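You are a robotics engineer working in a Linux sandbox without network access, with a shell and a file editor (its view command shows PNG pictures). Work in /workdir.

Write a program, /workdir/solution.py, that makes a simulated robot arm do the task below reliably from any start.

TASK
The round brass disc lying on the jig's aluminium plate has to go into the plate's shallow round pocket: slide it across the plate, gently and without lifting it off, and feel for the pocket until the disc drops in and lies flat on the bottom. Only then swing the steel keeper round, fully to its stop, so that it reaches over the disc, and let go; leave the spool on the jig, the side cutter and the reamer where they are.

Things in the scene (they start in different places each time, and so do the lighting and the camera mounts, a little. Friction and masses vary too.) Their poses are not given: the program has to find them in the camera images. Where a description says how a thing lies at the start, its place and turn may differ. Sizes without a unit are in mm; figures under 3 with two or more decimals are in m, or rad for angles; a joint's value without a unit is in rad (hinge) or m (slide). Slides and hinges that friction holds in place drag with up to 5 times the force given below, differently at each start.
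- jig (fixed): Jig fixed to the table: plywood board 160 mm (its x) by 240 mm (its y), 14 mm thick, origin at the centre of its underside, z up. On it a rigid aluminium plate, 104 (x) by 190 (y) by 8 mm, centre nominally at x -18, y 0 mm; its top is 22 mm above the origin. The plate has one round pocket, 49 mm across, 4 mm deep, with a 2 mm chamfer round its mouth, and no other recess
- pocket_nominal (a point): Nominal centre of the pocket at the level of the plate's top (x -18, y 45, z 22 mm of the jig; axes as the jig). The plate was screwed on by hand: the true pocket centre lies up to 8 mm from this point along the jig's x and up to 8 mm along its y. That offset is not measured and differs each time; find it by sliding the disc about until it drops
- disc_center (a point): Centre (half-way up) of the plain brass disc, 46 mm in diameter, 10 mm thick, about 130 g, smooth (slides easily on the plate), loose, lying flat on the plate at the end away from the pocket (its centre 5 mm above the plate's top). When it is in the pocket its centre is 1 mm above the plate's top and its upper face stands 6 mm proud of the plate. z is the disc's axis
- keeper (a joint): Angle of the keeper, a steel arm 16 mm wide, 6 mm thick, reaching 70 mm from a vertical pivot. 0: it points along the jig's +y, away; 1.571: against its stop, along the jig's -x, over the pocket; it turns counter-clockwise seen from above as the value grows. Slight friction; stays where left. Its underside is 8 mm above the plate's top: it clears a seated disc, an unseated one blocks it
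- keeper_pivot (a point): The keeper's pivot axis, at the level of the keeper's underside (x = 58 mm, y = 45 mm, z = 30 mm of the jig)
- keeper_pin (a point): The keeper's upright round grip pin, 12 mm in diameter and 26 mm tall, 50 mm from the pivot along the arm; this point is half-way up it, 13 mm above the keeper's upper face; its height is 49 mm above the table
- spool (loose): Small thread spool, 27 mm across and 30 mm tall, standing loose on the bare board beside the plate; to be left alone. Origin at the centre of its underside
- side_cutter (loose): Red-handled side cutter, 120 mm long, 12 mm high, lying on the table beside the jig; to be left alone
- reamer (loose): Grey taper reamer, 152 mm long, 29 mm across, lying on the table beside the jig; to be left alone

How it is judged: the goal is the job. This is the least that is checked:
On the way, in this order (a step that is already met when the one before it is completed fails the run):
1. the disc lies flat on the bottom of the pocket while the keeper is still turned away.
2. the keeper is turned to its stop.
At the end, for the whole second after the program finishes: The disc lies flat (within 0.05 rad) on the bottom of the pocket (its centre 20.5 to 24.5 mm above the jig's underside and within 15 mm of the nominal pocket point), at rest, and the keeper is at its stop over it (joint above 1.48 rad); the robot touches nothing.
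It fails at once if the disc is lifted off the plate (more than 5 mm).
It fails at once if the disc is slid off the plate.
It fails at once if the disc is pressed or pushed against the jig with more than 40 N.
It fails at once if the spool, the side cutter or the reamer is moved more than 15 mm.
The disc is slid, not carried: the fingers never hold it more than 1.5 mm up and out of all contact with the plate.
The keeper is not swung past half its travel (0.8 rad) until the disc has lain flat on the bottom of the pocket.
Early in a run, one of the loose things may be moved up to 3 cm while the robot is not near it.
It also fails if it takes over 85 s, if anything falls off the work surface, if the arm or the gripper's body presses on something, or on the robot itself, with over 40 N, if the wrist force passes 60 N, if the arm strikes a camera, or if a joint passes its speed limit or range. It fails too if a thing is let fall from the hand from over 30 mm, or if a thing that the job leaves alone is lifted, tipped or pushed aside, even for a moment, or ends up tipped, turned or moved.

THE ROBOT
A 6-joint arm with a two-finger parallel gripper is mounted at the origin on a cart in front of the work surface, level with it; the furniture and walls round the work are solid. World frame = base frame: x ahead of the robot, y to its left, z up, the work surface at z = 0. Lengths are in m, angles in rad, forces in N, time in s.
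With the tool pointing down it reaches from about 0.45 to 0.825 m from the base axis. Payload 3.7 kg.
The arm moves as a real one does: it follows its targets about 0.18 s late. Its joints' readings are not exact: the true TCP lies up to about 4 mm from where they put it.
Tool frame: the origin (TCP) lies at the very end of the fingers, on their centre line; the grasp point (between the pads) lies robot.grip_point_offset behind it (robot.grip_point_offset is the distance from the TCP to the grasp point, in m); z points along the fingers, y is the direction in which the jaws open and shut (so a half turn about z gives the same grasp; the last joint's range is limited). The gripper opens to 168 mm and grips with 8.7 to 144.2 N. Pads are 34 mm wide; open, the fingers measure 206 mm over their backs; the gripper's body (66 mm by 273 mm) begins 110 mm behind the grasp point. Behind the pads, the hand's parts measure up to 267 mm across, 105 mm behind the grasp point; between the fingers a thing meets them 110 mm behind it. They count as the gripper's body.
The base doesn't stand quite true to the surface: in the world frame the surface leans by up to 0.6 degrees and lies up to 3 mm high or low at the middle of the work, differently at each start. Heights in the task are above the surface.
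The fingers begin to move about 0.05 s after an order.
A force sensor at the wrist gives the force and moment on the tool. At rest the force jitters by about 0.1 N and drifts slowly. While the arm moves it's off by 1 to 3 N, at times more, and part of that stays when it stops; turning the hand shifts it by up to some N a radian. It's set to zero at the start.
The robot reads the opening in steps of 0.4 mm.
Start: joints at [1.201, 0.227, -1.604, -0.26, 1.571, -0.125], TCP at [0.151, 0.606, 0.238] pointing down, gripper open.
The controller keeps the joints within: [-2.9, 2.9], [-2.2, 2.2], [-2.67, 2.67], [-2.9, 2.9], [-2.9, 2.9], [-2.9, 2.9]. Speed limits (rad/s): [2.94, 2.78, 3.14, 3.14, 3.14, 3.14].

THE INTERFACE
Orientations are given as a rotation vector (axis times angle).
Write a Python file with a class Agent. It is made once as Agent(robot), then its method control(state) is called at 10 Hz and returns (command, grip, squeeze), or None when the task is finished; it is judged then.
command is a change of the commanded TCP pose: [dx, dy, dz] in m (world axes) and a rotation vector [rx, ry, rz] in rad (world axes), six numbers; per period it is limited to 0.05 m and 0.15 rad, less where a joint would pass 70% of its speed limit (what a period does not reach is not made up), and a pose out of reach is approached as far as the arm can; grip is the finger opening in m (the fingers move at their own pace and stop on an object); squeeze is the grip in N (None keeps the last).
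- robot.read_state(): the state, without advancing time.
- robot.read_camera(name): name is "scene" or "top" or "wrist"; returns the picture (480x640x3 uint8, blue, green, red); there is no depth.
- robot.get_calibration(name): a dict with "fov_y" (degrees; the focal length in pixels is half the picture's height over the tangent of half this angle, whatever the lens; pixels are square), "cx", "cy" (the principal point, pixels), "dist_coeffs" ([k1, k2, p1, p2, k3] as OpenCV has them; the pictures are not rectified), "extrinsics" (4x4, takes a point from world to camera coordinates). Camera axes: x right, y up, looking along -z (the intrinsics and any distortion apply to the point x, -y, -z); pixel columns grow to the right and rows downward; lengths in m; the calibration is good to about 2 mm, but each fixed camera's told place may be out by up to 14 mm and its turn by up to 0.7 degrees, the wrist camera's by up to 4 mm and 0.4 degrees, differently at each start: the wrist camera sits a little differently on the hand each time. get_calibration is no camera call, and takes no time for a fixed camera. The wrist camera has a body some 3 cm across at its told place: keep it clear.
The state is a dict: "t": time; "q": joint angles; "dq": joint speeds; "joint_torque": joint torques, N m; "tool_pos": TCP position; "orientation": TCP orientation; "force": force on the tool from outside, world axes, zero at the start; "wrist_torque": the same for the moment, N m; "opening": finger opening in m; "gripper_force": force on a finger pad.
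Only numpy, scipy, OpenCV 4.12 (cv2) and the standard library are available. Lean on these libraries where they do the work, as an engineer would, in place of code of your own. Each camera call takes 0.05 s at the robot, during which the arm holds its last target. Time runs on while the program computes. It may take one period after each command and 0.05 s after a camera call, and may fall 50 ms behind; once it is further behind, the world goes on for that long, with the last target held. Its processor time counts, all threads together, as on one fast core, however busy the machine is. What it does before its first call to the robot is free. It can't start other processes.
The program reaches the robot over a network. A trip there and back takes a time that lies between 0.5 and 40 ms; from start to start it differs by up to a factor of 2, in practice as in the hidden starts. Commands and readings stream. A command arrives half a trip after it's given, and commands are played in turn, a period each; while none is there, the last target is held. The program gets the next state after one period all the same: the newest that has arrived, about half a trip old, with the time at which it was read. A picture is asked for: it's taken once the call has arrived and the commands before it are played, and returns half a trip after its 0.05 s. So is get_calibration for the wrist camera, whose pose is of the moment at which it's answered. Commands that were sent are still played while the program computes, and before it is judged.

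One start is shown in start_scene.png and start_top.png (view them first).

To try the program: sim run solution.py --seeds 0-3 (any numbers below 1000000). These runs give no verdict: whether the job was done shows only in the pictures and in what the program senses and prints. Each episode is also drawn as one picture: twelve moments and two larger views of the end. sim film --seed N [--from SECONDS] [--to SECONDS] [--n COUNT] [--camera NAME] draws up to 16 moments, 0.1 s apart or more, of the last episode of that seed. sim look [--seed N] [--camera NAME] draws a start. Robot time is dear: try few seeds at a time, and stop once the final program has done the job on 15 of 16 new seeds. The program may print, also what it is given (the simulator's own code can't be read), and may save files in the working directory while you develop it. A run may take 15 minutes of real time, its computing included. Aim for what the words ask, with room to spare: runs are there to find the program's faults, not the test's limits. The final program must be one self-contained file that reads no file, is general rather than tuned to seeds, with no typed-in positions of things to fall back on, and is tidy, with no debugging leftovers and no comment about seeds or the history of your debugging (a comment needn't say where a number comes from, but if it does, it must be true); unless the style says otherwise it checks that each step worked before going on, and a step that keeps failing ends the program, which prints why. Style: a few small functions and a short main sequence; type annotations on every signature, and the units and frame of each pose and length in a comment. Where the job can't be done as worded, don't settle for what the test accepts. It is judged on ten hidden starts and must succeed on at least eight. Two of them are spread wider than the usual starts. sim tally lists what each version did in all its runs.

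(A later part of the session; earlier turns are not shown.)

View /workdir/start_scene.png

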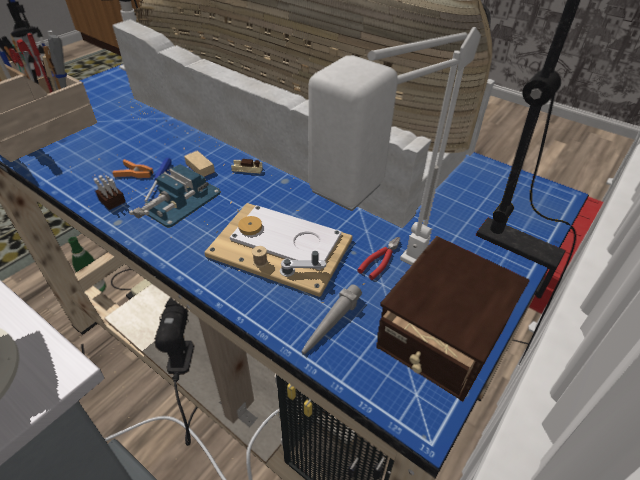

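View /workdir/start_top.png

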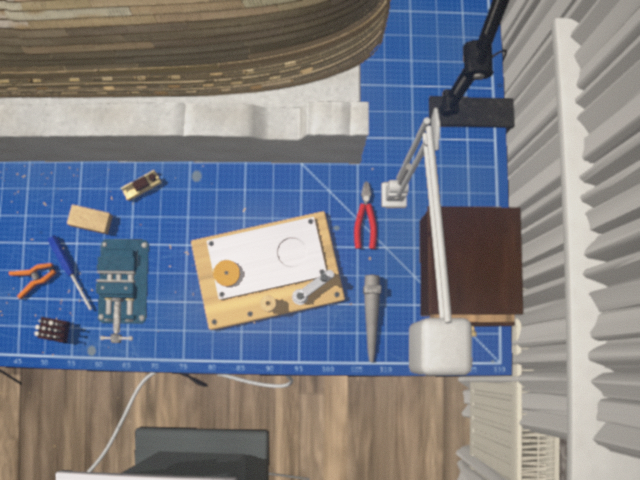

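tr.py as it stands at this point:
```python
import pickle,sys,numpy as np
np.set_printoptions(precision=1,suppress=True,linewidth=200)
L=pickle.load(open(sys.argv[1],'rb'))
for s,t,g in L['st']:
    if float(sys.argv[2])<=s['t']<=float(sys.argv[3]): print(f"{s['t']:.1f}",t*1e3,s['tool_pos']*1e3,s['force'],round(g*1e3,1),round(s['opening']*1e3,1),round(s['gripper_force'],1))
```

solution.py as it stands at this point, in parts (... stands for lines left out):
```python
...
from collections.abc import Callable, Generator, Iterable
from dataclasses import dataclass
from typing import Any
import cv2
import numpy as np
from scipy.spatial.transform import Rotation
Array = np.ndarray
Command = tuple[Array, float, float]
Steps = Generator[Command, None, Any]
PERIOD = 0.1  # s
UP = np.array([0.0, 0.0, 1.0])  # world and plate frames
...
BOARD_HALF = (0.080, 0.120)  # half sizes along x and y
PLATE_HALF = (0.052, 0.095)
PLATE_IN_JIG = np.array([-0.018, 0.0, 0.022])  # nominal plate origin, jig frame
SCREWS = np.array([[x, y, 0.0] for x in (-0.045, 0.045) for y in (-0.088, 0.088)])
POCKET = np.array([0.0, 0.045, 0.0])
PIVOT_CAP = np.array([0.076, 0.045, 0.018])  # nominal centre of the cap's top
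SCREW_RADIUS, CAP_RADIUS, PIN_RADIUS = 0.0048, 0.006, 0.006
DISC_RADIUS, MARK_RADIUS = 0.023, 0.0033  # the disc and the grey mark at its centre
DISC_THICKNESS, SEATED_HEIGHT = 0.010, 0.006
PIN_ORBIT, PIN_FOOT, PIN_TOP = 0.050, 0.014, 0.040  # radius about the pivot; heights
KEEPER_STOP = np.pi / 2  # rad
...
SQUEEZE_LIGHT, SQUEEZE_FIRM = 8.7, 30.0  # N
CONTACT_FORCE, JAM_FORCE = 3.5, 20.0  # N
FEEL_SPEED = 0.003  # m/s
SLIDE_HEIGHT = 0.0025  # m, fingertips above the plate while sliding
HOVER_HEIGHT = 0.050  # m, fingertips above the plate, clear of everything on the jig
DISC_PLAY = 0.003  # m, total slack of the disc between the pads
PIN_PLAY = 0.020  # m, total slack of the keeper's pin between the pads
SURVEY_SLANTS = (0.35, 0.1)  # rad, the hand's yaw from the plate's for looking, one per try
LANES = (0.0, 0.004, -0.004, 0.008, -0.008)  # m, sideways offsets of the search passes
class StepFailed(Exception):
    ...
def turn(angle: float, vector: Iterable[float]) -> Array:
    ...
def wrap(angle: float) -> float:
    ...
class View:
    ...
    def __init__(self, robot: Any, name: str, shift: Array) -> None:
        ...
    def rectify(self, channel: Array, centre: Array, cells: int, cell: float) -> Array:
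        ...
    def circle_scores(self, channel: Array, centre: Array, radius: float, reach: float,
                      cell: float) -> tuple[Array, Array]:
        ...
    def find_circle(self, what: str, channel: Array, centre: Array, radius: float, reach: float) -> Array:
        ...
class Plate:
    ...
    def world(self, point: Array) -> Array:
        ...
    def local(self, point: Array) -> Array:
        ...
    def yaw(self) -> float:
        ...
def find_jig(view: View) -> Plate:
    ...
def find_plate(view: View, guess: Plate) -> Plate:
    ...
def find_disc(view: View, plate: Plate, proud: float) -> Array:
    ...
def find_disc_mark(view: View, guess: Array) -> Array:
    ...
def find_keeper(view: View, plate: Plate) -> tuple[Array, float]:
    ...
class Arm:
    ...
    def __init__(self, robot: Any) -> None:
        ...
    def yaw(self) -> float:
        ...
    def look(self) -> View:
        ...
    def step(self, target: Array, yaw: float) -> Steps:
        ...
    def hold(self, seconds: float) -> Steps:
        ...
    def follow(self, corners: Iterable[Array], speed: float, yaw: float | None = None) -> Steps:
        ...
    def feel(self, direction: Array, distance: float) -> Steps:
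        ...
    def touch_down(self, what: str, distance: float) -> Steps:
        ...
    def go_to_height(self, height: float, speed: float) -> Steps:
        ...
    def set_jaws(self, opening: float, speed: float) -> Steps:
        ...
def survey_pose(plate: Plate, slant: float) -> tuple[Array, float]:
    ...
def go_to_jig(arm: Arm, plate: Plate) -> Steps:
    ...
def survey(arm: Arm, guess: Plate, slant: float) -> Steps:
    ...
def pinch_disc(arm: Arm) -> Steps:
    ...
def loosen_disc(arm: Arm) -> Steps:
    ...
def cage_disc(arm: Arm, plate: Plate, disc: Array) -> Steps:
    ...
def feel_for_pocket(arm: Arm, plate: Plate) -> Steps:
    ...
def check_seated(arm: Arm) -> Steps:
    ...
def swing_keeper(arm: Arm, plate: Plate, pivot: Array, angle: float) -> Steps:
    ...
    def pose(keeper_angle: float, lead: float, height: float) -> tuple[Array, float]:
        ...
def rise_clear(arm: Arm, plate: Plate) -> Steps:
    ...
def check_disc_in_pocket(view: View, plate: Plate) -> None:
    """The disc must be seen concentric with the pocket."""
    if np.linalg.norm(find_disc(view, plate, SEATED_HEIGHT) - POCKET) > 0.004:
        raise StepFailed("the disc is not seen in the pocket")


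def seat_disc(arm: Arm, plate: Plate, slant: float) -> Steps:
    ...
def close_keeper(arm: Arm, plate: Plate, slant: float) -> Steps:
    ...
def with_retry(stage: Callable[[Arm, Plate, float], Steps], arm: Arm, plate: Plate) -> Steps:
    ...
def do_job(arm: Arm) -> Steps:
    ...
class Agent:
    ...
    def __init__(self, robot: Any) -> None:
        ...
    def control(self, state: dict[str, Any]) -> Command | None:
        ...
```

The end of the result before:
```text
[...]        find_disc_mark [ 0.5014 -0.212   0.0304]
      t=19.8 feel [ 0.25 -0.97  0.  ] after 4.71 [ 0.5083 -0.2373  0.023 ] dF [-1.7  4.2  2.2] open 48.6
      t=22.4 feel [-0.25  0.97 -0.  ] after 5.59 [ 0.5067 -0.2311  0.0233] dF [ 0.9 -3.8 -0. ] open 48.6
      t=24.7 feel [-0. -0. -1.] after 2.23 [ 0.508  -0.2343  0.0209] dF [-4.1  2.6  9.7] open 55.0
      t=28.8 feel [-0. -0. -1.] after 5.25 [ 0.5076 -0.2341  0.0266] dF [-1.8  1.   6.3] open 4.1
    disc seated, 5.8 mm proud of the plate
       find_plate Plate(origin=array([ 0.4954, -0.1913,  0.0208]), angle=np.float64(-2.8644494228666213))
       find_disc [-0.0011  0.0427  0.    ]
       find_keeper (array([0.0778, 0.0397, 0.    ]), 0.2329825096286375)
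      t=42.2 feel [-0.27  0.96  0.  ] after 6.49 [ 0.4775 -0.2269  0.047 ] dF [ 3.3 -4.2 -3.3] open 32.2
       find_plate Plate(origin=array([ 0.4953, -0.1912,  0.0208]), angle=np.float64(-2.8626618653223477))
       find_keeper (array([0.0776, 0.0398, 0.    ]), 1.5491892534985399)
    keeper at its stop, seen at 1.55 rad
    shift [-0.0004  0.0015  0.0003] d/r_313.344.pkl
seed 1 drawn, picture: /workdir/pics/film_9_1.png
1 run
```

```bash
cd /workdir; python3 tr.py d/r_313.344.pkl 34 43 | awk 'NR%3==0'; sim film --seed 1 --from 31 --to 45 --n 12 --camera scene
```

View /workdir/pics/film_9_1.png

```text
34.3 [ 455.8 -294.4   62.5] [ 456.7 -294.6   68.6] [-2.7  1.6  0.7] 32.0 32.2 0.0
34.6 [ 455.8 -294.4   51.7] [ 456.  -294.3   58.1] [-2.5  1.7  0.7] 32.0 32.2 0.0
34.9 [ 455.8 -294.4   46.8] [ 455.8 -294.2   49. ] [-2.1  1.6 -0.6] 32.0 32.2 0.0
35.2 [ 458.  -293.2   46.8] [ 455.9 -294.3   47. ] [-2.6  1.5  0.7] 32.0 32.2 0.0
35.5 [ 462.4 -290.8   46.8] [ 459.8 -292.3   47.1] [-2.7  1.7  0.7] 32.0 32.2 0.0
35.8 [ 464.6 -289.6   46.8] [ 463.5 -290.1   46.9] [-3.1  0.8  0.4] 32.0 32.2 0.5
36.1 [ 465.4 -288.8   46.8] [ 464.6 -289.5   47. ] [-3.   0.8 -0. ] 32.0 32.2 0.4
36.4 [ 467.8 -286.6   46.8] [ 466.2 -288.1   47. ] [-2.9 -0.2  0.3] 32.0 32.2 0.5
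36.7 [ 471.2 -282.7   46.8] [ 469.1 -285.1   46.9] [-2.9  0.   0.8] 32.0 32.2 0.5
37.0 [ 475.1 -277.1   46.8] [ 472.8 -280.5   46.9] [-3.4  0.5  0.7] 32.0 32.2 0.5
37.3 [ 478.6 -270.2   46.8] [ 476.6 -274.4   46.9] [-2.9  0.   0.5] 32.0 32.2 0.5
37.6 [ 481.1 -262.3   46.8] [ 480.1 -267.2   46.7] [-2.  -0.   0.9] 32.0 32.2 0.5
37.9 [ 482.3 -254.2   46.8] [ 482.1 -259.1   46.6] [-1.5 -1.4  0.1] 32.0 32.2 0.5
38.2 [ 482.2 -246.7   46.8] [ 482.8 -251.1   46.6] [-1.1 -0.8 -0.2] 32.0 32.2 0.5
38.5 [ 481.3 -240.5   46.8] [ 482.4 -244.    46.6] [-1.4 -0.   0.2] 32.0 32.2 0.5
38.8 [ 480.2 -236.    46.8] [ 481.4 -238.4   46.6] [-0.9 -0.6  0.6] 32.0 32.2 0.5
39.1 [ 479.4 -233.6   46.8] [ 480.1 -234.7   46.8] [-1.3 -0.3 -0.6] 32.0 32.2 0.4
39.4 [ 479.2 -233.1   46.8] [ 479.4 -233.1   46.9] [-1.  -0.6 -0.5] 32.0 32.2 0.4
39.7 [ 479.2 -233.1   46.8] [ 479.4 -232.9   46.9] [-1.2 -0.5 -0.3] 32.0 32.2 0.4
40.0 [ 479.  -232.2   46.8] [ 479.3 -232.6   46.9] [-1.1 -0.7 -0.2] 32.0 32.2 0.4
40.3 [ 478.7 -231.4   46.8] [ 479.  -231.8   47. ] [-1.  -0.6  0. ] 32.0 32.2 0.4
40.6 [ 478.5 -230.5   46.8] [ 478.7 -230.9   46.9] [-1.1 -0.6  0.3] 32.0 32.2 0.4
40.9 [ 478.3 -229.6   46.8] [ 478.5 -230.    46.9] [-0.8 -0.5  0.2] 32.0 32.2 0.4
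41.2 [ 478.  -228.8   46.8] [ 478.2 -229.1   46.9] [-0.4 -0.7  0.3] 32.0 32.2 0.4
41.5 [ 477.8 -227.9   46.8] [ 478.  -228.3   46.9] [-1.4 -0.7  0.9] 32.0 32.2 0.4
41.8 [ 477.5 -227.    46.8] [ 477.7 -227.4   46.9] [-1.  -0.7  0.5] 32.0 32.2 0.4
42.1 [ 477.3 -226.2   46.8] [ 477.5 -226.9   47. ] [ 1.9 -3.7 -2.9] 32.0 32.2 2.2
42.4 [ 479.1 -232.4   46.8] [ 477.6 -227.3   47.2] [-1.9  0.5  0.4] 32.0 32.2 0.0
42.7 [ 480.4 -237.3   50.3] [ 479.7 -235.4   46.8] [-1.7  0.1  0. ] 32.0 32.2 0.0
43.0 [ 480.4 -237.3   70.8] [ 480.2 -236.9   60.2] [-1.3 -0.6 -0.7] 32.0 32.2 0.0
picture: /workdir/pics/part_0_1.png
```

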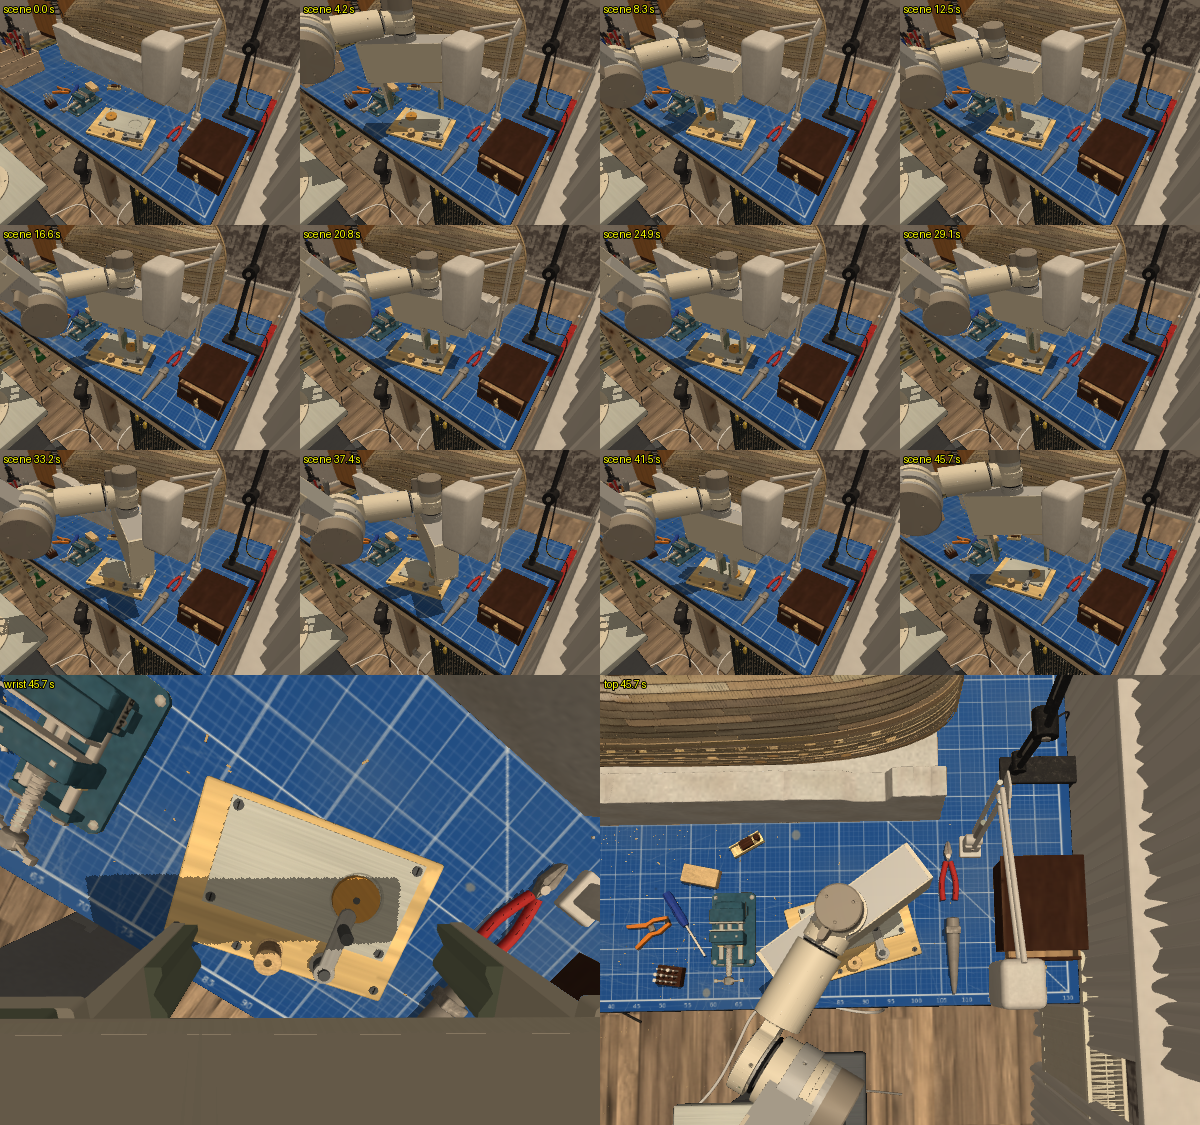

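```bash
cd /workdir; sed -i 's/- POCKET) > 0.004:/- POCKET) > 0.006:/' solution.py; cat solution.py devtail.py > dev.py; sim run dev.py --seeds 2-6 | grep -v find_jig
```

```text
seed 2: ran (45.56 s, 0.25 s of it while the program computed)
  peaks (forces smoothed over 0.04 s; joint_speed as a share of its limit): {'wrist_N': 13.28, 'joint_speed': 0.3}
  printed:
       find_plate Plate(origin=array([ 0.553 , -0.1939,  0.0192]), angle=np.float64(2.901073787507711))
       find_disc [ 0.0018 -0.0503  0.    ]
      t=9.9 feel [-0. -0. -1.] after 4.13 [ 0.5634 -0.1445  0.0211] dF [-6.9  2.1 11.7] open 65.8
       find_disc_mark [ 0.561  -0.146   0.0292]
       find_disc_mark [ 0.548  -0.2121  0.0311]
      t=20.3 feel [-0.22 -0.98  0.  ] after 4.69 [ 0.5434 -0.2381  0.024 ] dF [-1.5 -1.4  6. ] open 48.2
      t=21.5 feel [ 0.22  0.98 -0.  ] after -0.15 [ 0.5438 -0.2375  0.0243] dF [ 1.7 -1.6 -1.1] open 48.2
      t=24.4 feel [-0. -0. -1.] after 3.79 [ 0.5438 -0.2377  0.0204] dF [-5.8  3.2 12. ] open 55.0
      t=28.7 feel [-0. -0. -1.] after 5.32 [ 0.5438 -0.2377  0.0261] dF [-2.4  1.4  8.5] open 4.1
    disc seated, 5.7 mm proud of the plate
       find_plate Plate(origin=array([ 0.5549, -0.1916,  0.0217]), angle=np.float64(2.899828863203725))
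       find_disc [-0.0009  0.0427  0.    ]
       find_keeper (array([0.0755, 0.042 , 0.    ]), 0.2730036238163366)
      t=42.0 feel [0.24 0.97 0.  ] after 6.48 [ 0.5234 -0.2163  0.0483] dF [ 1.  -3.9 -2.8] open 32.2
       find_plate Plate(origin=array([ 0.5548, -0.1917,  0.0214]), angle=np.float64(2.898999442388617))
       find_keeper (array([0.0757, 0.042 , 0.    ]), 1.5659356323995943)
    keeper at its stop, seen at 1.57 rad
    shift [ 0.0018 -0.002  -0.0019] d/r_313.344.pkl
seed 3: ran (45.89 s, 0.27 s of it while the program computed)
  peaks (forces smoothed over 0.04 s; joint_speed as a share of its limit): {'wrist_N': 11.24, 'joint_speed': 0.3}
  printed:
       find_plate Plate(origin=array([ 0.5519, -0.1963,  0.0196]), angle=np.float64(-3.08667547896433))
       find_disc [-0.0091 -0.0574  0.    ]
      t=11.4 feel [-0. -0. -1.] after 7.55 [ 0.558  -0.1383  0.0181] dF [-4.8  1.9  9.4] open 66.2
       find_disc_mark [ 0.5576 -0.1393  0.0296]
       find_disc_mark [ 0.5549 -0.2166  0.0281]
      t=21.0 feel [-0.03 -1.    0.  ] after 5.66 [ 0.5544 -0.2439  0.0206] dF [0.1 4.1 0.9] open 48.6
      t=23.6 feel [ 0.03  1.   -0.  ] after 5.63 [ 0.5546 -0.2375  0.0208] dF [ 0.2 -3.8 -0.4] open 48.6
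      t=26.0 feel [-0. -0. -1.] after 2.36 [ 0.555  -0.2408  0.0184] dF [-4.4  2.3 10.2] open 55.0
      t=30.1 feel [-0. -0. -1.] after 5.23 [ 0.5546 -0.2405  0.0241] dF [-1.6  0.8  6.4] open 4.1
    disc seated, 5.8 mm proud of the plate
       find_plate Plate(origin=array([ 0.5518, -0.1954,  0.0182]), angle=np.float64(-3.0861566734648522))
       find_disc [-0.001   0.0426  0.    ]
       find_keeper (array([0.0757, 0.043 , 0.    ]), 0.4314632516863276)
      t=42.3 feel [-0.06  1.    0.  ] after 5.22 [ 0.5288 -0.2305  0.0445] dF [ 3.2 -4.5 -4.2] open 32.2
       find_plate Plate(origin=array([ 0.5516, -0.1953,  0.0181]), angle=np.float64(-3.0855764668375283))
       find_keeper (array([0.0755, 0.043 , 0.    ]), 1.555993902700952)
    keeper at its stop, seen at 1.56 rad
    shift [ 0.0002 -0.001   0.0015] d/r_313.344.pkl
seed 4: ran (38.83 s, 0.24 s of it while the program computed)
  peaks (forces smoothed over 0.04 s; joint_speed as a share of its limit): {'wrist_N': 20.93, 'joint_speed': 0.26}
  printed:
       find_plate Plate(origin=array([ 0.5166, -0.1854,  0.0201]), angle=np.float64(2.8982876669927435))
       find_disc [ 0.0034 -0.0631  0.    ]
      t=9.7 feel [-0. -0. -1.] after 2.93 [ 0.5287 -0.1229  0.0232] dF [-4.5  2.9  9.9] open 65.8
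       find_disc_mark [ 0.529  -0.1241  0.0301]
       find_disc_mark [ 0.5107 -0.2049  0.0332]
      t=19.6 feel [-0.21 -0.98  0.  ] after 5.43 [ 0.5053 -0.2316  0.0265] dF [0.1 5.7 1.7] open 48.6
      t=22.2 feel [ 0.21  0.98 -0.  ] after 5.77 [ 0.5066 -0.2251  0.0267] dF [-1.4 -4.4 -0. ] open 48.6
      t=25.0 feel [-0. -0. -1.] after 3.01 [ 0.5063 -0.228   0.0236] dF [-8.8  4.4 17.3] open 55.0
    seat_disc: the hand met something unexpected
       find_plate Plate(origin=array([ 0.5161, -0.1838,  0.0231]), angle=np.float64(2.9000628061369915))
       find_disc [-0.0017  0.0425  0.    ]
      t=33.2 feel [-0. -0. -1.] after 5.52 [ 0.5079 -0.2251  0.0235] dF [-7.6  3.3 14.1] open 65.8
       find_disc_mark [ 0.5073 -0.2266  0.0331]
    seat_disc: cannot see the disc's centre
    giving up: seat_disc keeps failing
    shift [-0.0008 -0.001  -0.0035] d/r_313.344.pkl
seed 5: ran (45.83 s, 0.26 s of it while the program computed)
  peaks (forces smoothed over 0.04 s; joint_speed as a share of its limit): {'wrist_N': 14.49, 'joint_speed': 0.3}
  printed:
       find_plate Plate(origin=array([ 0.4979, -0.219 ,  0.0177]), angle=np.float64(3.015620599910422))
       find_disc [-0.0105 -0.0656  0.    ]
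      t=10.2 feel [-0. -0. -1.] after 3.73 [ 0.5169 -0.1549  0.02  ] dF [-4.3  3.3 10.5] open 65.8
       find_disc_mark [ 0.5147 -0.1568  0.0277]
       find_disc_mark [ 0.4983 -0.2374  0.03  ]
      t=20.7 feel [-0.22 -0.98  0.  ] after 7.39 [ 0.4919 -0.2662  0.0233] dF [2.  3.9 0.1] open 48.6
      t=23.6 feel [ 0.22  0.98 -0.  ] after 6.95 [ 0.4937 -0.2587  0.0236] dF [-0.2 -1.3  2.8] open 48.6
      t=26.6 feel [-0. -0. -1.] after 3.33 [ 0.4932 -0.2622  0.0201] dF [-5.5  3.9 13.6] open 55.0
      t=31.0 feel [-0. -0. -1.] after 5.37 [ 0.493  -0.2621  0.0258] dF [-1.8  1.2  6.3] open 4.1
    disc seated, 5.6 mm proud of the plate
       find_plate Plate(origin=array([ 0.4988, -0.2163,  0.0201]), angle=np.float64(3.0168094906301137))
       find_disc [-0.0005  0.0453  0.    ]
       find_keeper (array([0.0756, 0.0371, 0.    ]), 0.4859869184533615)
      t=42.3 feel [0.12 0.99 0.  ] after 3.46 [ 0.4707 -0.2427  0.0472] dF [ 1.5 -5.5 -3. ] open 32.2
       find_plate Plate(origin=array([ 0.4991, -0.2162,  0.0205]), angle=np.float64(3.016378931234964))
       find_keeper (array([0.0756, 0.0371, 0.    ]), 1.5526699941041247)
    keeper at its stop, seen at 1.55 rad
    shift [ 0.0015 -0.0024 -0.0023] d/r_313.344.pkl
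seed 6: ran (46.49 s, 0.28 s of it while the program computed)
  peaks (forces smoothed over 0.04 s; joint_speed as a share of its limit): {'wrist_N': 11.13, 'joint_speed': 0.31}
  printed:
       find_plate Plate(origin=array([ 0.5802, -0.2186,  0.0251]), angle=np.float64(3.073051561645289))
       find_disc [ 0.0185 -0.0584  0.    ]
      t=11.6 feel [-0. -0. -1.] after 8.28 [ 0.566  -0.159   0.0228] dF [-4.1  1.6 10.3] open 66.2
       find_disc_mark [ 0.5656 -0.1613  0.0351]
       find_disc_mark [ 0.5741 -0.2377  0.0328]
      t=21.4 feel [ 0.11 -0.99  0.  ] after 6.26 [ 0.5776 -0.2653  0.0257] dF [-0.4  5.1  1.5] open 48.6
      t=23.9 feel [-0.11  0.99 -0.  ] after 5.8 [ 0.5767 -0.2588  0.0259] dF [ 0.7 -2.3 -0.6] open 48.6
      t=26.6 feel [-0. -0. -1.] after 2.92 [ 0.5774 -0.262   0.0229] dF [-3.4  1.9  8. ] open 55.0
      t=30.9 feel [-0. -0. -1.] after 5.26 [ 0.5774 -0.262   0.0286] dF [-1.7  1.7  7.6] open 4.1
    disc seated, 5.7 mm proud of the plate
       find_plate Plate(origin=array([ 0.5803, -0.2163,  0.0236]), angle=np.float64(3.074939569293509))
       find_disc [-0.0003  0.0426  0.    ]
       find_keeper (array([0.0828, 0.0368, 0.    ]), 0.470188019310923)
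      t=42.8 feel [0.07 1.   0.  ] after 5.57 [ 0.5466 -0.2414  0.0502] dF [ 2.  -3.7 -3. ] open 32.2
       find_plate Plate(origin=array([ 0.5801, -0.2163,  0.023 ]), angle=np.float64(3.074789176497506))
       find_keeper (array([0.0827, 0.037 , 0.    ]), 1.5561477595813136)
    keeper at its stop, seen at 1.56 rad
    shift [ 0.0005 -0.0024  0.0023] d/r_313.344.pkl
seed 2 drawn, picture: /workdir/pics/film_14_2.png
seed 3 drawn, picture: /workdir/pics/film_14_3.png
seed 4 drawn, picture: /workdir/pics/film_14_4.png
seed 5 drawn, picture: /workdir/pics/film_14_5.png
seed 6 drawn, picture: /workdir/pics/film_14_6.png
5 run
```

```bash
cd /workdir; sed -i "s/\['cx'\]:.3f/['extrinsics'][0,3]:.5f/" devtail.py; cat solution.py devtail.py > dev.py; sim run dev.py --seeds 2 | grep -E 'feel|shift|seed'; f=$(ls -t d/r_*|head -1); python3 tr.py $f 15.5 25.2; sim film --seed 4 --from 32 --to 38 --n 6 --camera wrist
```

```text
seed 2: ran (45.56 s, 0.25 s of it while the program computed)
      t=9.9 feel [-0. -0. -1.] after 4.13 [ 0.5634 -0.1445  0.0211] dF [-6.9  2.1 11.7] open 65.8
      t=20.3 feel [-0.22 -0.98  0.  ] after 4.69 [ 0.5434 -0.2381  0.024 ] dF [-1.5 -1.4  6. ] open 48.2
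      t=21.5 feel [ 0.22  0.98 -0.  ] after -0.15 [ 0.5438 -0.2375  0.0243] dF [ 1.7 -1.6 -1.1] open 48.2
      t=24.4 feel [-0. -0. -1.] after 3.79 [ 0.5438 -0.2377  0.0204] dF [-5.8  3.2 12. ] open 55.0
      t=28.7 feel [-0. -0. -1.] after 5.32 [ 0.5438 -0.2377  0.0261] dF [-2.4  1.4  8.5] open 4.1
      t=42.0 feel [0.24 0.97 0.  ] after 6.48 [ 0.5234 -0.2163  0.0483] dF [ 1.  -3.9 -2.8] open 32.2
    shift [ 0.0018 -0.002  -0.0019] d/r_-0.25437.pkl
seed 2 drawn, picture: /workdir/pics/film_15_2.png
15.5 [ 548.4 -213.9   23.6] [ 547.8 -213.6   24.1] [-1.4  0.2  0. ] 41.0 45.3 8.7
15.6 [ 548.7 -214.    23.6] [ 548.  -213.8   24.1] [-1.4  0.3 -0.1] 41.0 45.3 8.7
15.7 [ 548.7 -214.    23.6] [ 548.4 -214.    24.1] [-1.2  0.   0.6] 41.0 45.3 8.7
15.8 [ 548.7 -214.    23.6] [ 548.6 -214.1   24.1] [-1.4  0.2  0.6] 41.0 45.3 8.7
15.9 [ 548.7 -214.    23.6] [ 548.6 -214.1   24.1] [-0.9  0.1 -0. ] 48.3 46.4 0.0
16.0 [ 548.7 -214.    23.6] [ 548.7 -214.1   24.1] [-1.  -0.1  0.2] 48.3 47.9 0.0
16.1 [ 548.7 -214.    23.6] [ 548.7 -214.1   24.1] [-0.9 -0.1  0.1] 48.3 48.2 0.0
16.2 [ 548.6 -214.2   23.6] [ 548.7 -214.1   24.1] [-0.9 -0.1  0.3] 48.3 48.2 0.0
16.3 [ 548.5 -214.6   23.6] [ 548.6 -214.1   24.1] [-0.9  0.1  0.2] 48.3 48.2 0.0
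16.4 [ 548.4 -215.4   23.6] [ 548.7 -214.1   24.1] [-0.9 -0.1  0.1] 48.3 48.2 0.0
16.5 [ 548.1 -216.5   23.6] [ 548.8 -214.2   24.1] [-0.7 -0.   0.2] 48.3 48.2 0.0
16.6 [ 547.8 -217.9   23.6] [ 548.7 -214.8   24.1] [-1.2  0.3  0.1] 48.3 48.2 0.0
16.7 [ 547.5 -219.4   23.6] [ 548.4 -216.    24.1] [-0.8 -0.1  0. ] 48.3 48.2 0.3
16.8 [ 547.1 -221.1   23.6] [ 548.  -217.6   24.1] [-0.7  0.   0.2] 48.3 48.2 0.3
16.9 [ 546.7 -222.8   23.6] [ 547.6 -219.2   24.1] [-1.  -0.3  0.6] 48.3 48.2 0.3
17.0 [ 546.3 -224.6   23.6] [ 547.2 -221.    24.1] [-0.1 -0.1 -0.7] 48.3 48.2 0.3
17.1 [ 545.9 -226.4   23.6] [ 546.8 -222.8   24.1] [-0.8  0.3 -0.4] 48.3 48.2 0.3
17.2 [ 545.5 -228.1   23.6] [ 546.4 -224.5   24.1] [-0.5  0.7 -0.1] 48.3 48.2 0.3
17.3 [ 545.2 -229.6   23.6] [ 546.  -226.3   24.1] [-0.8  0.8  0.5] 48.3 48.2 0.3
17.4 [ 544.9 -231.    23.6] [ 545.6 -227.9   24.1] [-0.7  0.2 -0.2] 48.3 48.2 0.3
17.5 [ 544.6 -232.    23.6] [ 545.3 -229.4   24.1] [-0.4  0.1 -0.3] 48.3 48.2 0.1
17.6 [ 544.4 -232.8   23.6] [ 544.9 -230.7   24. ] [-0.6 -0.5 -0. ] 48.3 48.2 0.1
17.7 [ 544.3 -233.3   23.6] [ 544.7 -231.7   24. ] [-0.9 -0.3 -0.3] 48.3 48.2 0.1
17.8 [ 544.3 -233.5   23.6] [ 544.6 -232.5   24.1] [-0.7  0.1 -0.1] 48.3 48.2 0.1
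17.9 [ 544.3 -233.5   23.6] [ 544.5 -232.9   24.1] [-1.  -0.2 -0.2] 48.3 48.2 0.1
18.0 [ 544.3 -233.5   23.6] [ 544.4 -233.2   24.1] [-0.7 -0.3  0. ] 48.3 48.2 0.1
18.1 [ 544.3 -233.5   23.6] [ 544.4 -233.2   24.1] [-0.7 -0.  -0.1] 48.3 48.2 0.1
18.2 [ 544.3 -233.5   23.6] [ 544.4 -233.2   24.1] [-0.6 -0.1  0.1] 48.3 48.2 0.1
18.3 [ 544.2 -233.8   23.6] [ 544.4 -233.2   24.1] [-0.6  0.1 -0.1] 48.3 48.2 0.1
18.4 [ 544.2 -234.1   23.6] [ 544.4 -233.4   24.1] [-0.6  0.1  0.2] 48.3 48.2 0.1
18.5 [ 544.1 -234.4   23.6] [ 544.3 -233.6   24.1] [-0.6  0.1 -0.4] 48.3 48.2 0.1
18.6 [ 544.  -234.7   23.6] [ 544.2 -233.9   24.1] [-0.6  0.1 -0.3] 48.3 48.2 0.1
18.7 [ 544.  -235.    23.6] [ 544.1 -234.3   24.1] [-0.6  0.1 -0.1] 48.3 48.2 0.1
18.8 [ 543.9 -235.3   23.6] [ 544.1 -234.6   24.1] [-0.5 -0.   0.1] 48.3 48.2 0.0
18.9 [ 543.8 -235.5   23.6] [ 544.  -234.9   24.1] [-0.6  0.2 -0. ] 48.3 48.2 0.1
19.0 [ 543.8 -235.8   23.6] [ 543.9 -235.1   24.1] [-0.8  0.7 -0.1] 48.3 48.2 0.3
19.1 [ 543.7 -236.1   23.6] [ 543.9 -235.4   24.1] [-0.7  0.4 -0.2] 48.3 48.2 0.2
19.2 [ 543.6 -236.4   23.6] [ 543.8 -235.7   24.1] [-0.6  0.3 -0.2] 48.3 48.2 0.2
19.3 [ 543.6 -236.7   23.6] [ 543.7 -236.    24.1] [-0.6  0.3 -0.2] 48.3 48.2 0.2
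19.4 [ 543.5 -237.    23.6] [ 543.7 -236.3   24.1] [-0.5  0.4 -0.4] 48.3 48.2 0.2
19.5 [ 543.4 -237.3   23.6] [ 543.6 -236.6   24.1] [-0.5  0.3 -0.4] 48.3 48.2 0.2
19.6 [ 543.4 -237.6   23.6] [ 543.5 -236.9   24.1] [-0.7  0.2 -0.2] 48.3 48.2 0.2
19.7 [ 543.3 -237.9   23.6] [ 543.5 -237.2   24.1] [-0.8  0.  -0.2] 48.3 48.2 0.2
19.8 [ 543.2 -238.2   23.6] [ 543.4 -237.5   24.1] [-0.7  0.1 -0.4] 48.3 48.2 0.2
19.9 [ 543.2 -238.5   23.6] [ 543.4 -237.7   24.1] [-0.2  1.  -0.6] 48.3 48.2 0.7
20.0 [ 543.1 -238.8   23.6] [ 543.4 -237.8   24.1] [ 0.   1.6 -0.3] 48.3 48.2 0.9
20.1 [ 543.  -239.1   23.6] [ 543.4 -238.    24. ] [ 0.2  2.4 -0.6] 48.3 48.2 1.4
20.2 [ 543.  -239.4   23.6] [ 543.4 -238.1   24. ] [ 0.7  3.6 -0.5] 48.3 48.2 1.9
20.3 [ 543.4 -237.3   23.6] [ 543.3 -238.5   24.1] [-2.2 -1.3  5.7] 48.3 48.2 2.8
20.4 [ 543.4 -237.3   23.6] [ 543.4 -238.8   24.2] [-2.7  1.7  6.8] 48.3 48.2 3.5
20.5 [ 543.4 -237.3   23.6] [ 543.4 -238.7   24.2] [-2.7  0.8  6.1] 48.3 48.2 3.4
20.6 [ 543.4 -237.3   23.6] [ 543.4 -238.7   24.2] [-2.9  0.4  6.3] 48.3 48.2 3.3
20.7 [ 543.4 -237.3   23.6] [ 543.4 -238.6   24.2] [-2.9  0.   5.9] 48.3 48.2 3.3
20.8 [ 543.5 -237.    23.6] [ 543.4 -238.6   24.2] [-2.7  0.   5.9] 48.3 48.2 3.3
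20.9 [ 543.6 -236.7   23.6] [ 543.4 -238.6   24.2] [-2.7 -0.1  6. ] 48.3 48.2 3.2
21.0 [ 543.6 -236.4   23.6] [ 543.4 -238.6   24.2] [-2.7 -0.6  5.6] 48.3 48.2 3.1
21.1 [ 543.7 -236.1   23.6] [ 543.4 -238.5   24.2] [-2.7 -1.4  5.3] 48.3 48.2 2.8
21.2 [ 543.8 -235.8   23.6] [ 543.5 -238.3   24.2] [-2.6 -1.6  4.6] 48.3 48.2 2.5
21.3 [ 543.8 -235.5   23.6] [ 543.6 -238.1   24.3] [-2.1 -1.9  4.4] 48.3 48.2 2.3
21.4 [ 543.9 -235.2   23.6] [ 543.8 -237.5   24.3] [-0.9 -2.5  4.1] 48.3 48.2 2.2
21.5 [ 543.2 -238.2   23.6] [ 543.8 -236.7   24.3] [-0.9 -2.2  4.5] 48.3 48.2 2.2
21.6 [ 543.3 -238.1   23.7] [ 543.9 -236.5   24.3] [-1.2 -2.1  4.4] 48.3 48.2 2.2
21.7 [ 543.5 -237.9   24. ] [ 543.9 -236.7   24.3] [-0.9 -0.4  5.6] 48.3 48.2 2.7
21.8 [ 543.6 -237.8   24.2] [ 543.8 -236.8   24.3] [-0.2 -0.4  5.8] 48.3 48.2 3.0
21.9 [ 543.6 -237.8   24.2] [ 543.7 -236.8   24.3] [-0.8 -3.6  4.5] 51.6 49.4 2.1
22.0 [ 543.6 -237.8   24.2] [ 543.5 -236.8   24.2] [-0.8 -2.7  2.9] 55.0 52.4 1.2
22.1 [ 543.6 -237.8   24.2] [ 543.1 -236.6   23.9] [-0.4 -0.5  0.1] 55.0 54.6 0.0
22.2 [ 543.6 -237.8   24.2] [ 543.3 -236.8   24. ] [-0.4 -0.5  0. ] 55.0 55.0 0.0
22.3 [ 543.6 -237.8   24.2] [ 543.5 -237.    24.2] [-0.3 -0.5  0.1] 55.0 55.0 0.0
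22.4 [ 543.6 -237.8   24.2] [ 543.5 -237.2   24.3] [-0.6 -0.8  0. ] 55.0 55.0 0.0
22.5 [ 543.6 -237.8   24.2] [ 543.6 -237.4   24.4] [-0.6 -0.9 -0.2] 55.0 55.0 0.0
22.6 [ 543.6 -237.8   24.2] [ 543.6 -237.5   24.6] [-0.8 -0.7 -0.1] 55.0 55.0 0.0
22.7 [ 543.6 -237.8   23.9] [ 543.6 -237.5   24.6] [-0.8 -0.7  0.1] 55.0 55.0 0.0
22.8 [ 543.6 -237.8   23.6] [ 543.6 -237.5   24.6] [-1.  -0.7 -0.2] 55.0 55.0 0.0
22.9 [ 543.6 -237.8   23.3] [ 543.6 -237.6   24.6] [-0.8 -0.9 -0.3] 55.0 55.0 0.0
23.0 [ 543.6 -237.8   23. ] [ 543.9 -237.7   24.8] [-0.8 -0.7  0.2] 55.0 55.0 0.0
23.1 [ 543.6 -237.8   22.7] [ 543.9 -237.7   24.3] [-1.2 -0.8  0.5] 55.0 55.0 0.0
23.2 [ 543.6 -237.8   22.4] [ 543.8 -237.7   23.8] [-0.7 -0.4  0.3] 55.0 55.0 0.0
23.3 [ 543.6 -237.8   22.1] [ 543.8 -237.7   23.4] [-0.8 -0.3  0.4] 55.0 55.0 0.0
23.4 [ 543.6 -237.8   21.8] [ 543.9 -237.7   23.1] [-0.9 -0.5  0.2] 55.0 55.0 0.0
23.5 [ 543.6 -237.8   21.5] [ 543.9 -237.8   22.8] [-0.8 -0.6  0.3] 55.0 55.0 0.0
23.6 [ 543.6 -237.8   21.2] [ 544.  -237.8   22.5] [-1.1 -0.5  0.3] 55.0 55.0 0.0
23.7 [ 543.6 -237.8   20.9] [ 544.  -237.8   22.3] [-0.8 -0.4  0.4] 55.0 55.0 0.0
23.8 [ 543.6 -237.8   20.6] [ 544.  -237.8   22. ] [-0.9 -0.7  0.6] 55.0 55.0 0.0
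23.9 [ 543.6 -237.8   20.3] [ 543.9 -237.8   21.6] [-1.1 -0.6  0.3] 55.0 55.0 0.0
24.0 [ 543.6 -237.8   20. ] [ 543.8 -237.7   21.2] [-0.9 -0.3  0.2] 55.0 55.0 0.0
24.1 [ 543.6 -237.8   19.7] [ 543.7 -237.7   20.8] [-0.6 -0.3  0.6] 55.0 55.0 0.0
24.2 [ 543.6 -237.8   19.4] [ 543.7 -237.6   20.5] [-0.3 -0.3  0.6] 55.0 55.0 0.0
24.3 [ 543.6 -237.8   19.1] [ 543.8 -237.7   20.4] [-5.4  2.   9.3] 55.0 55.0 4.5
24.4 [ 543.6 -237.8   21.2] [ 544.  -237.8   20.4] [-6.9  2.6 12.3] 55.0 55.0 6.1
24.5 [ 543.6 -237.8   22.4] [ 543.9 -237.8   20.4] [-0.6 -0.3  3.4] 55.0 55.0 1.5
24.6 [ 543.6 -237.8   25.7] [ 543.4 -237.4   20.8] [-0.6 -0.7 -0.2] 55.0 55.0 0.0
24.7 [ 543.6 -237.8   29.8] [ 542.9 -237.2   22.6] [-0.8 -1.1 -1. ] 55.0 55.0 0.0
24.8 [ 543.6 -237.8   33.1] [ 542.7 -237.1   25.9] [-1.1  0.2 -0.5] 55.0 55.0 0.0
24.9 [ 543.6 -237.8   34.4] [ 543.4 -237.4   30.3] [-1.  -0.  -0.1] 55.0 55.0 0.0
25.0 [ 543.6 -237.8   34.4] [ 543.9 -237.8   33.7] [-0.9 -0.2 -0.2] 46.5 53.9 0.0
25.1 [ 543.6 -237.8   34.4] [ 543.9 -237.8   34.9] [-0.5 -0.3  0.2] 38.0 46.4 0.0
picture: /workdir/pics/part_1_4.png
```

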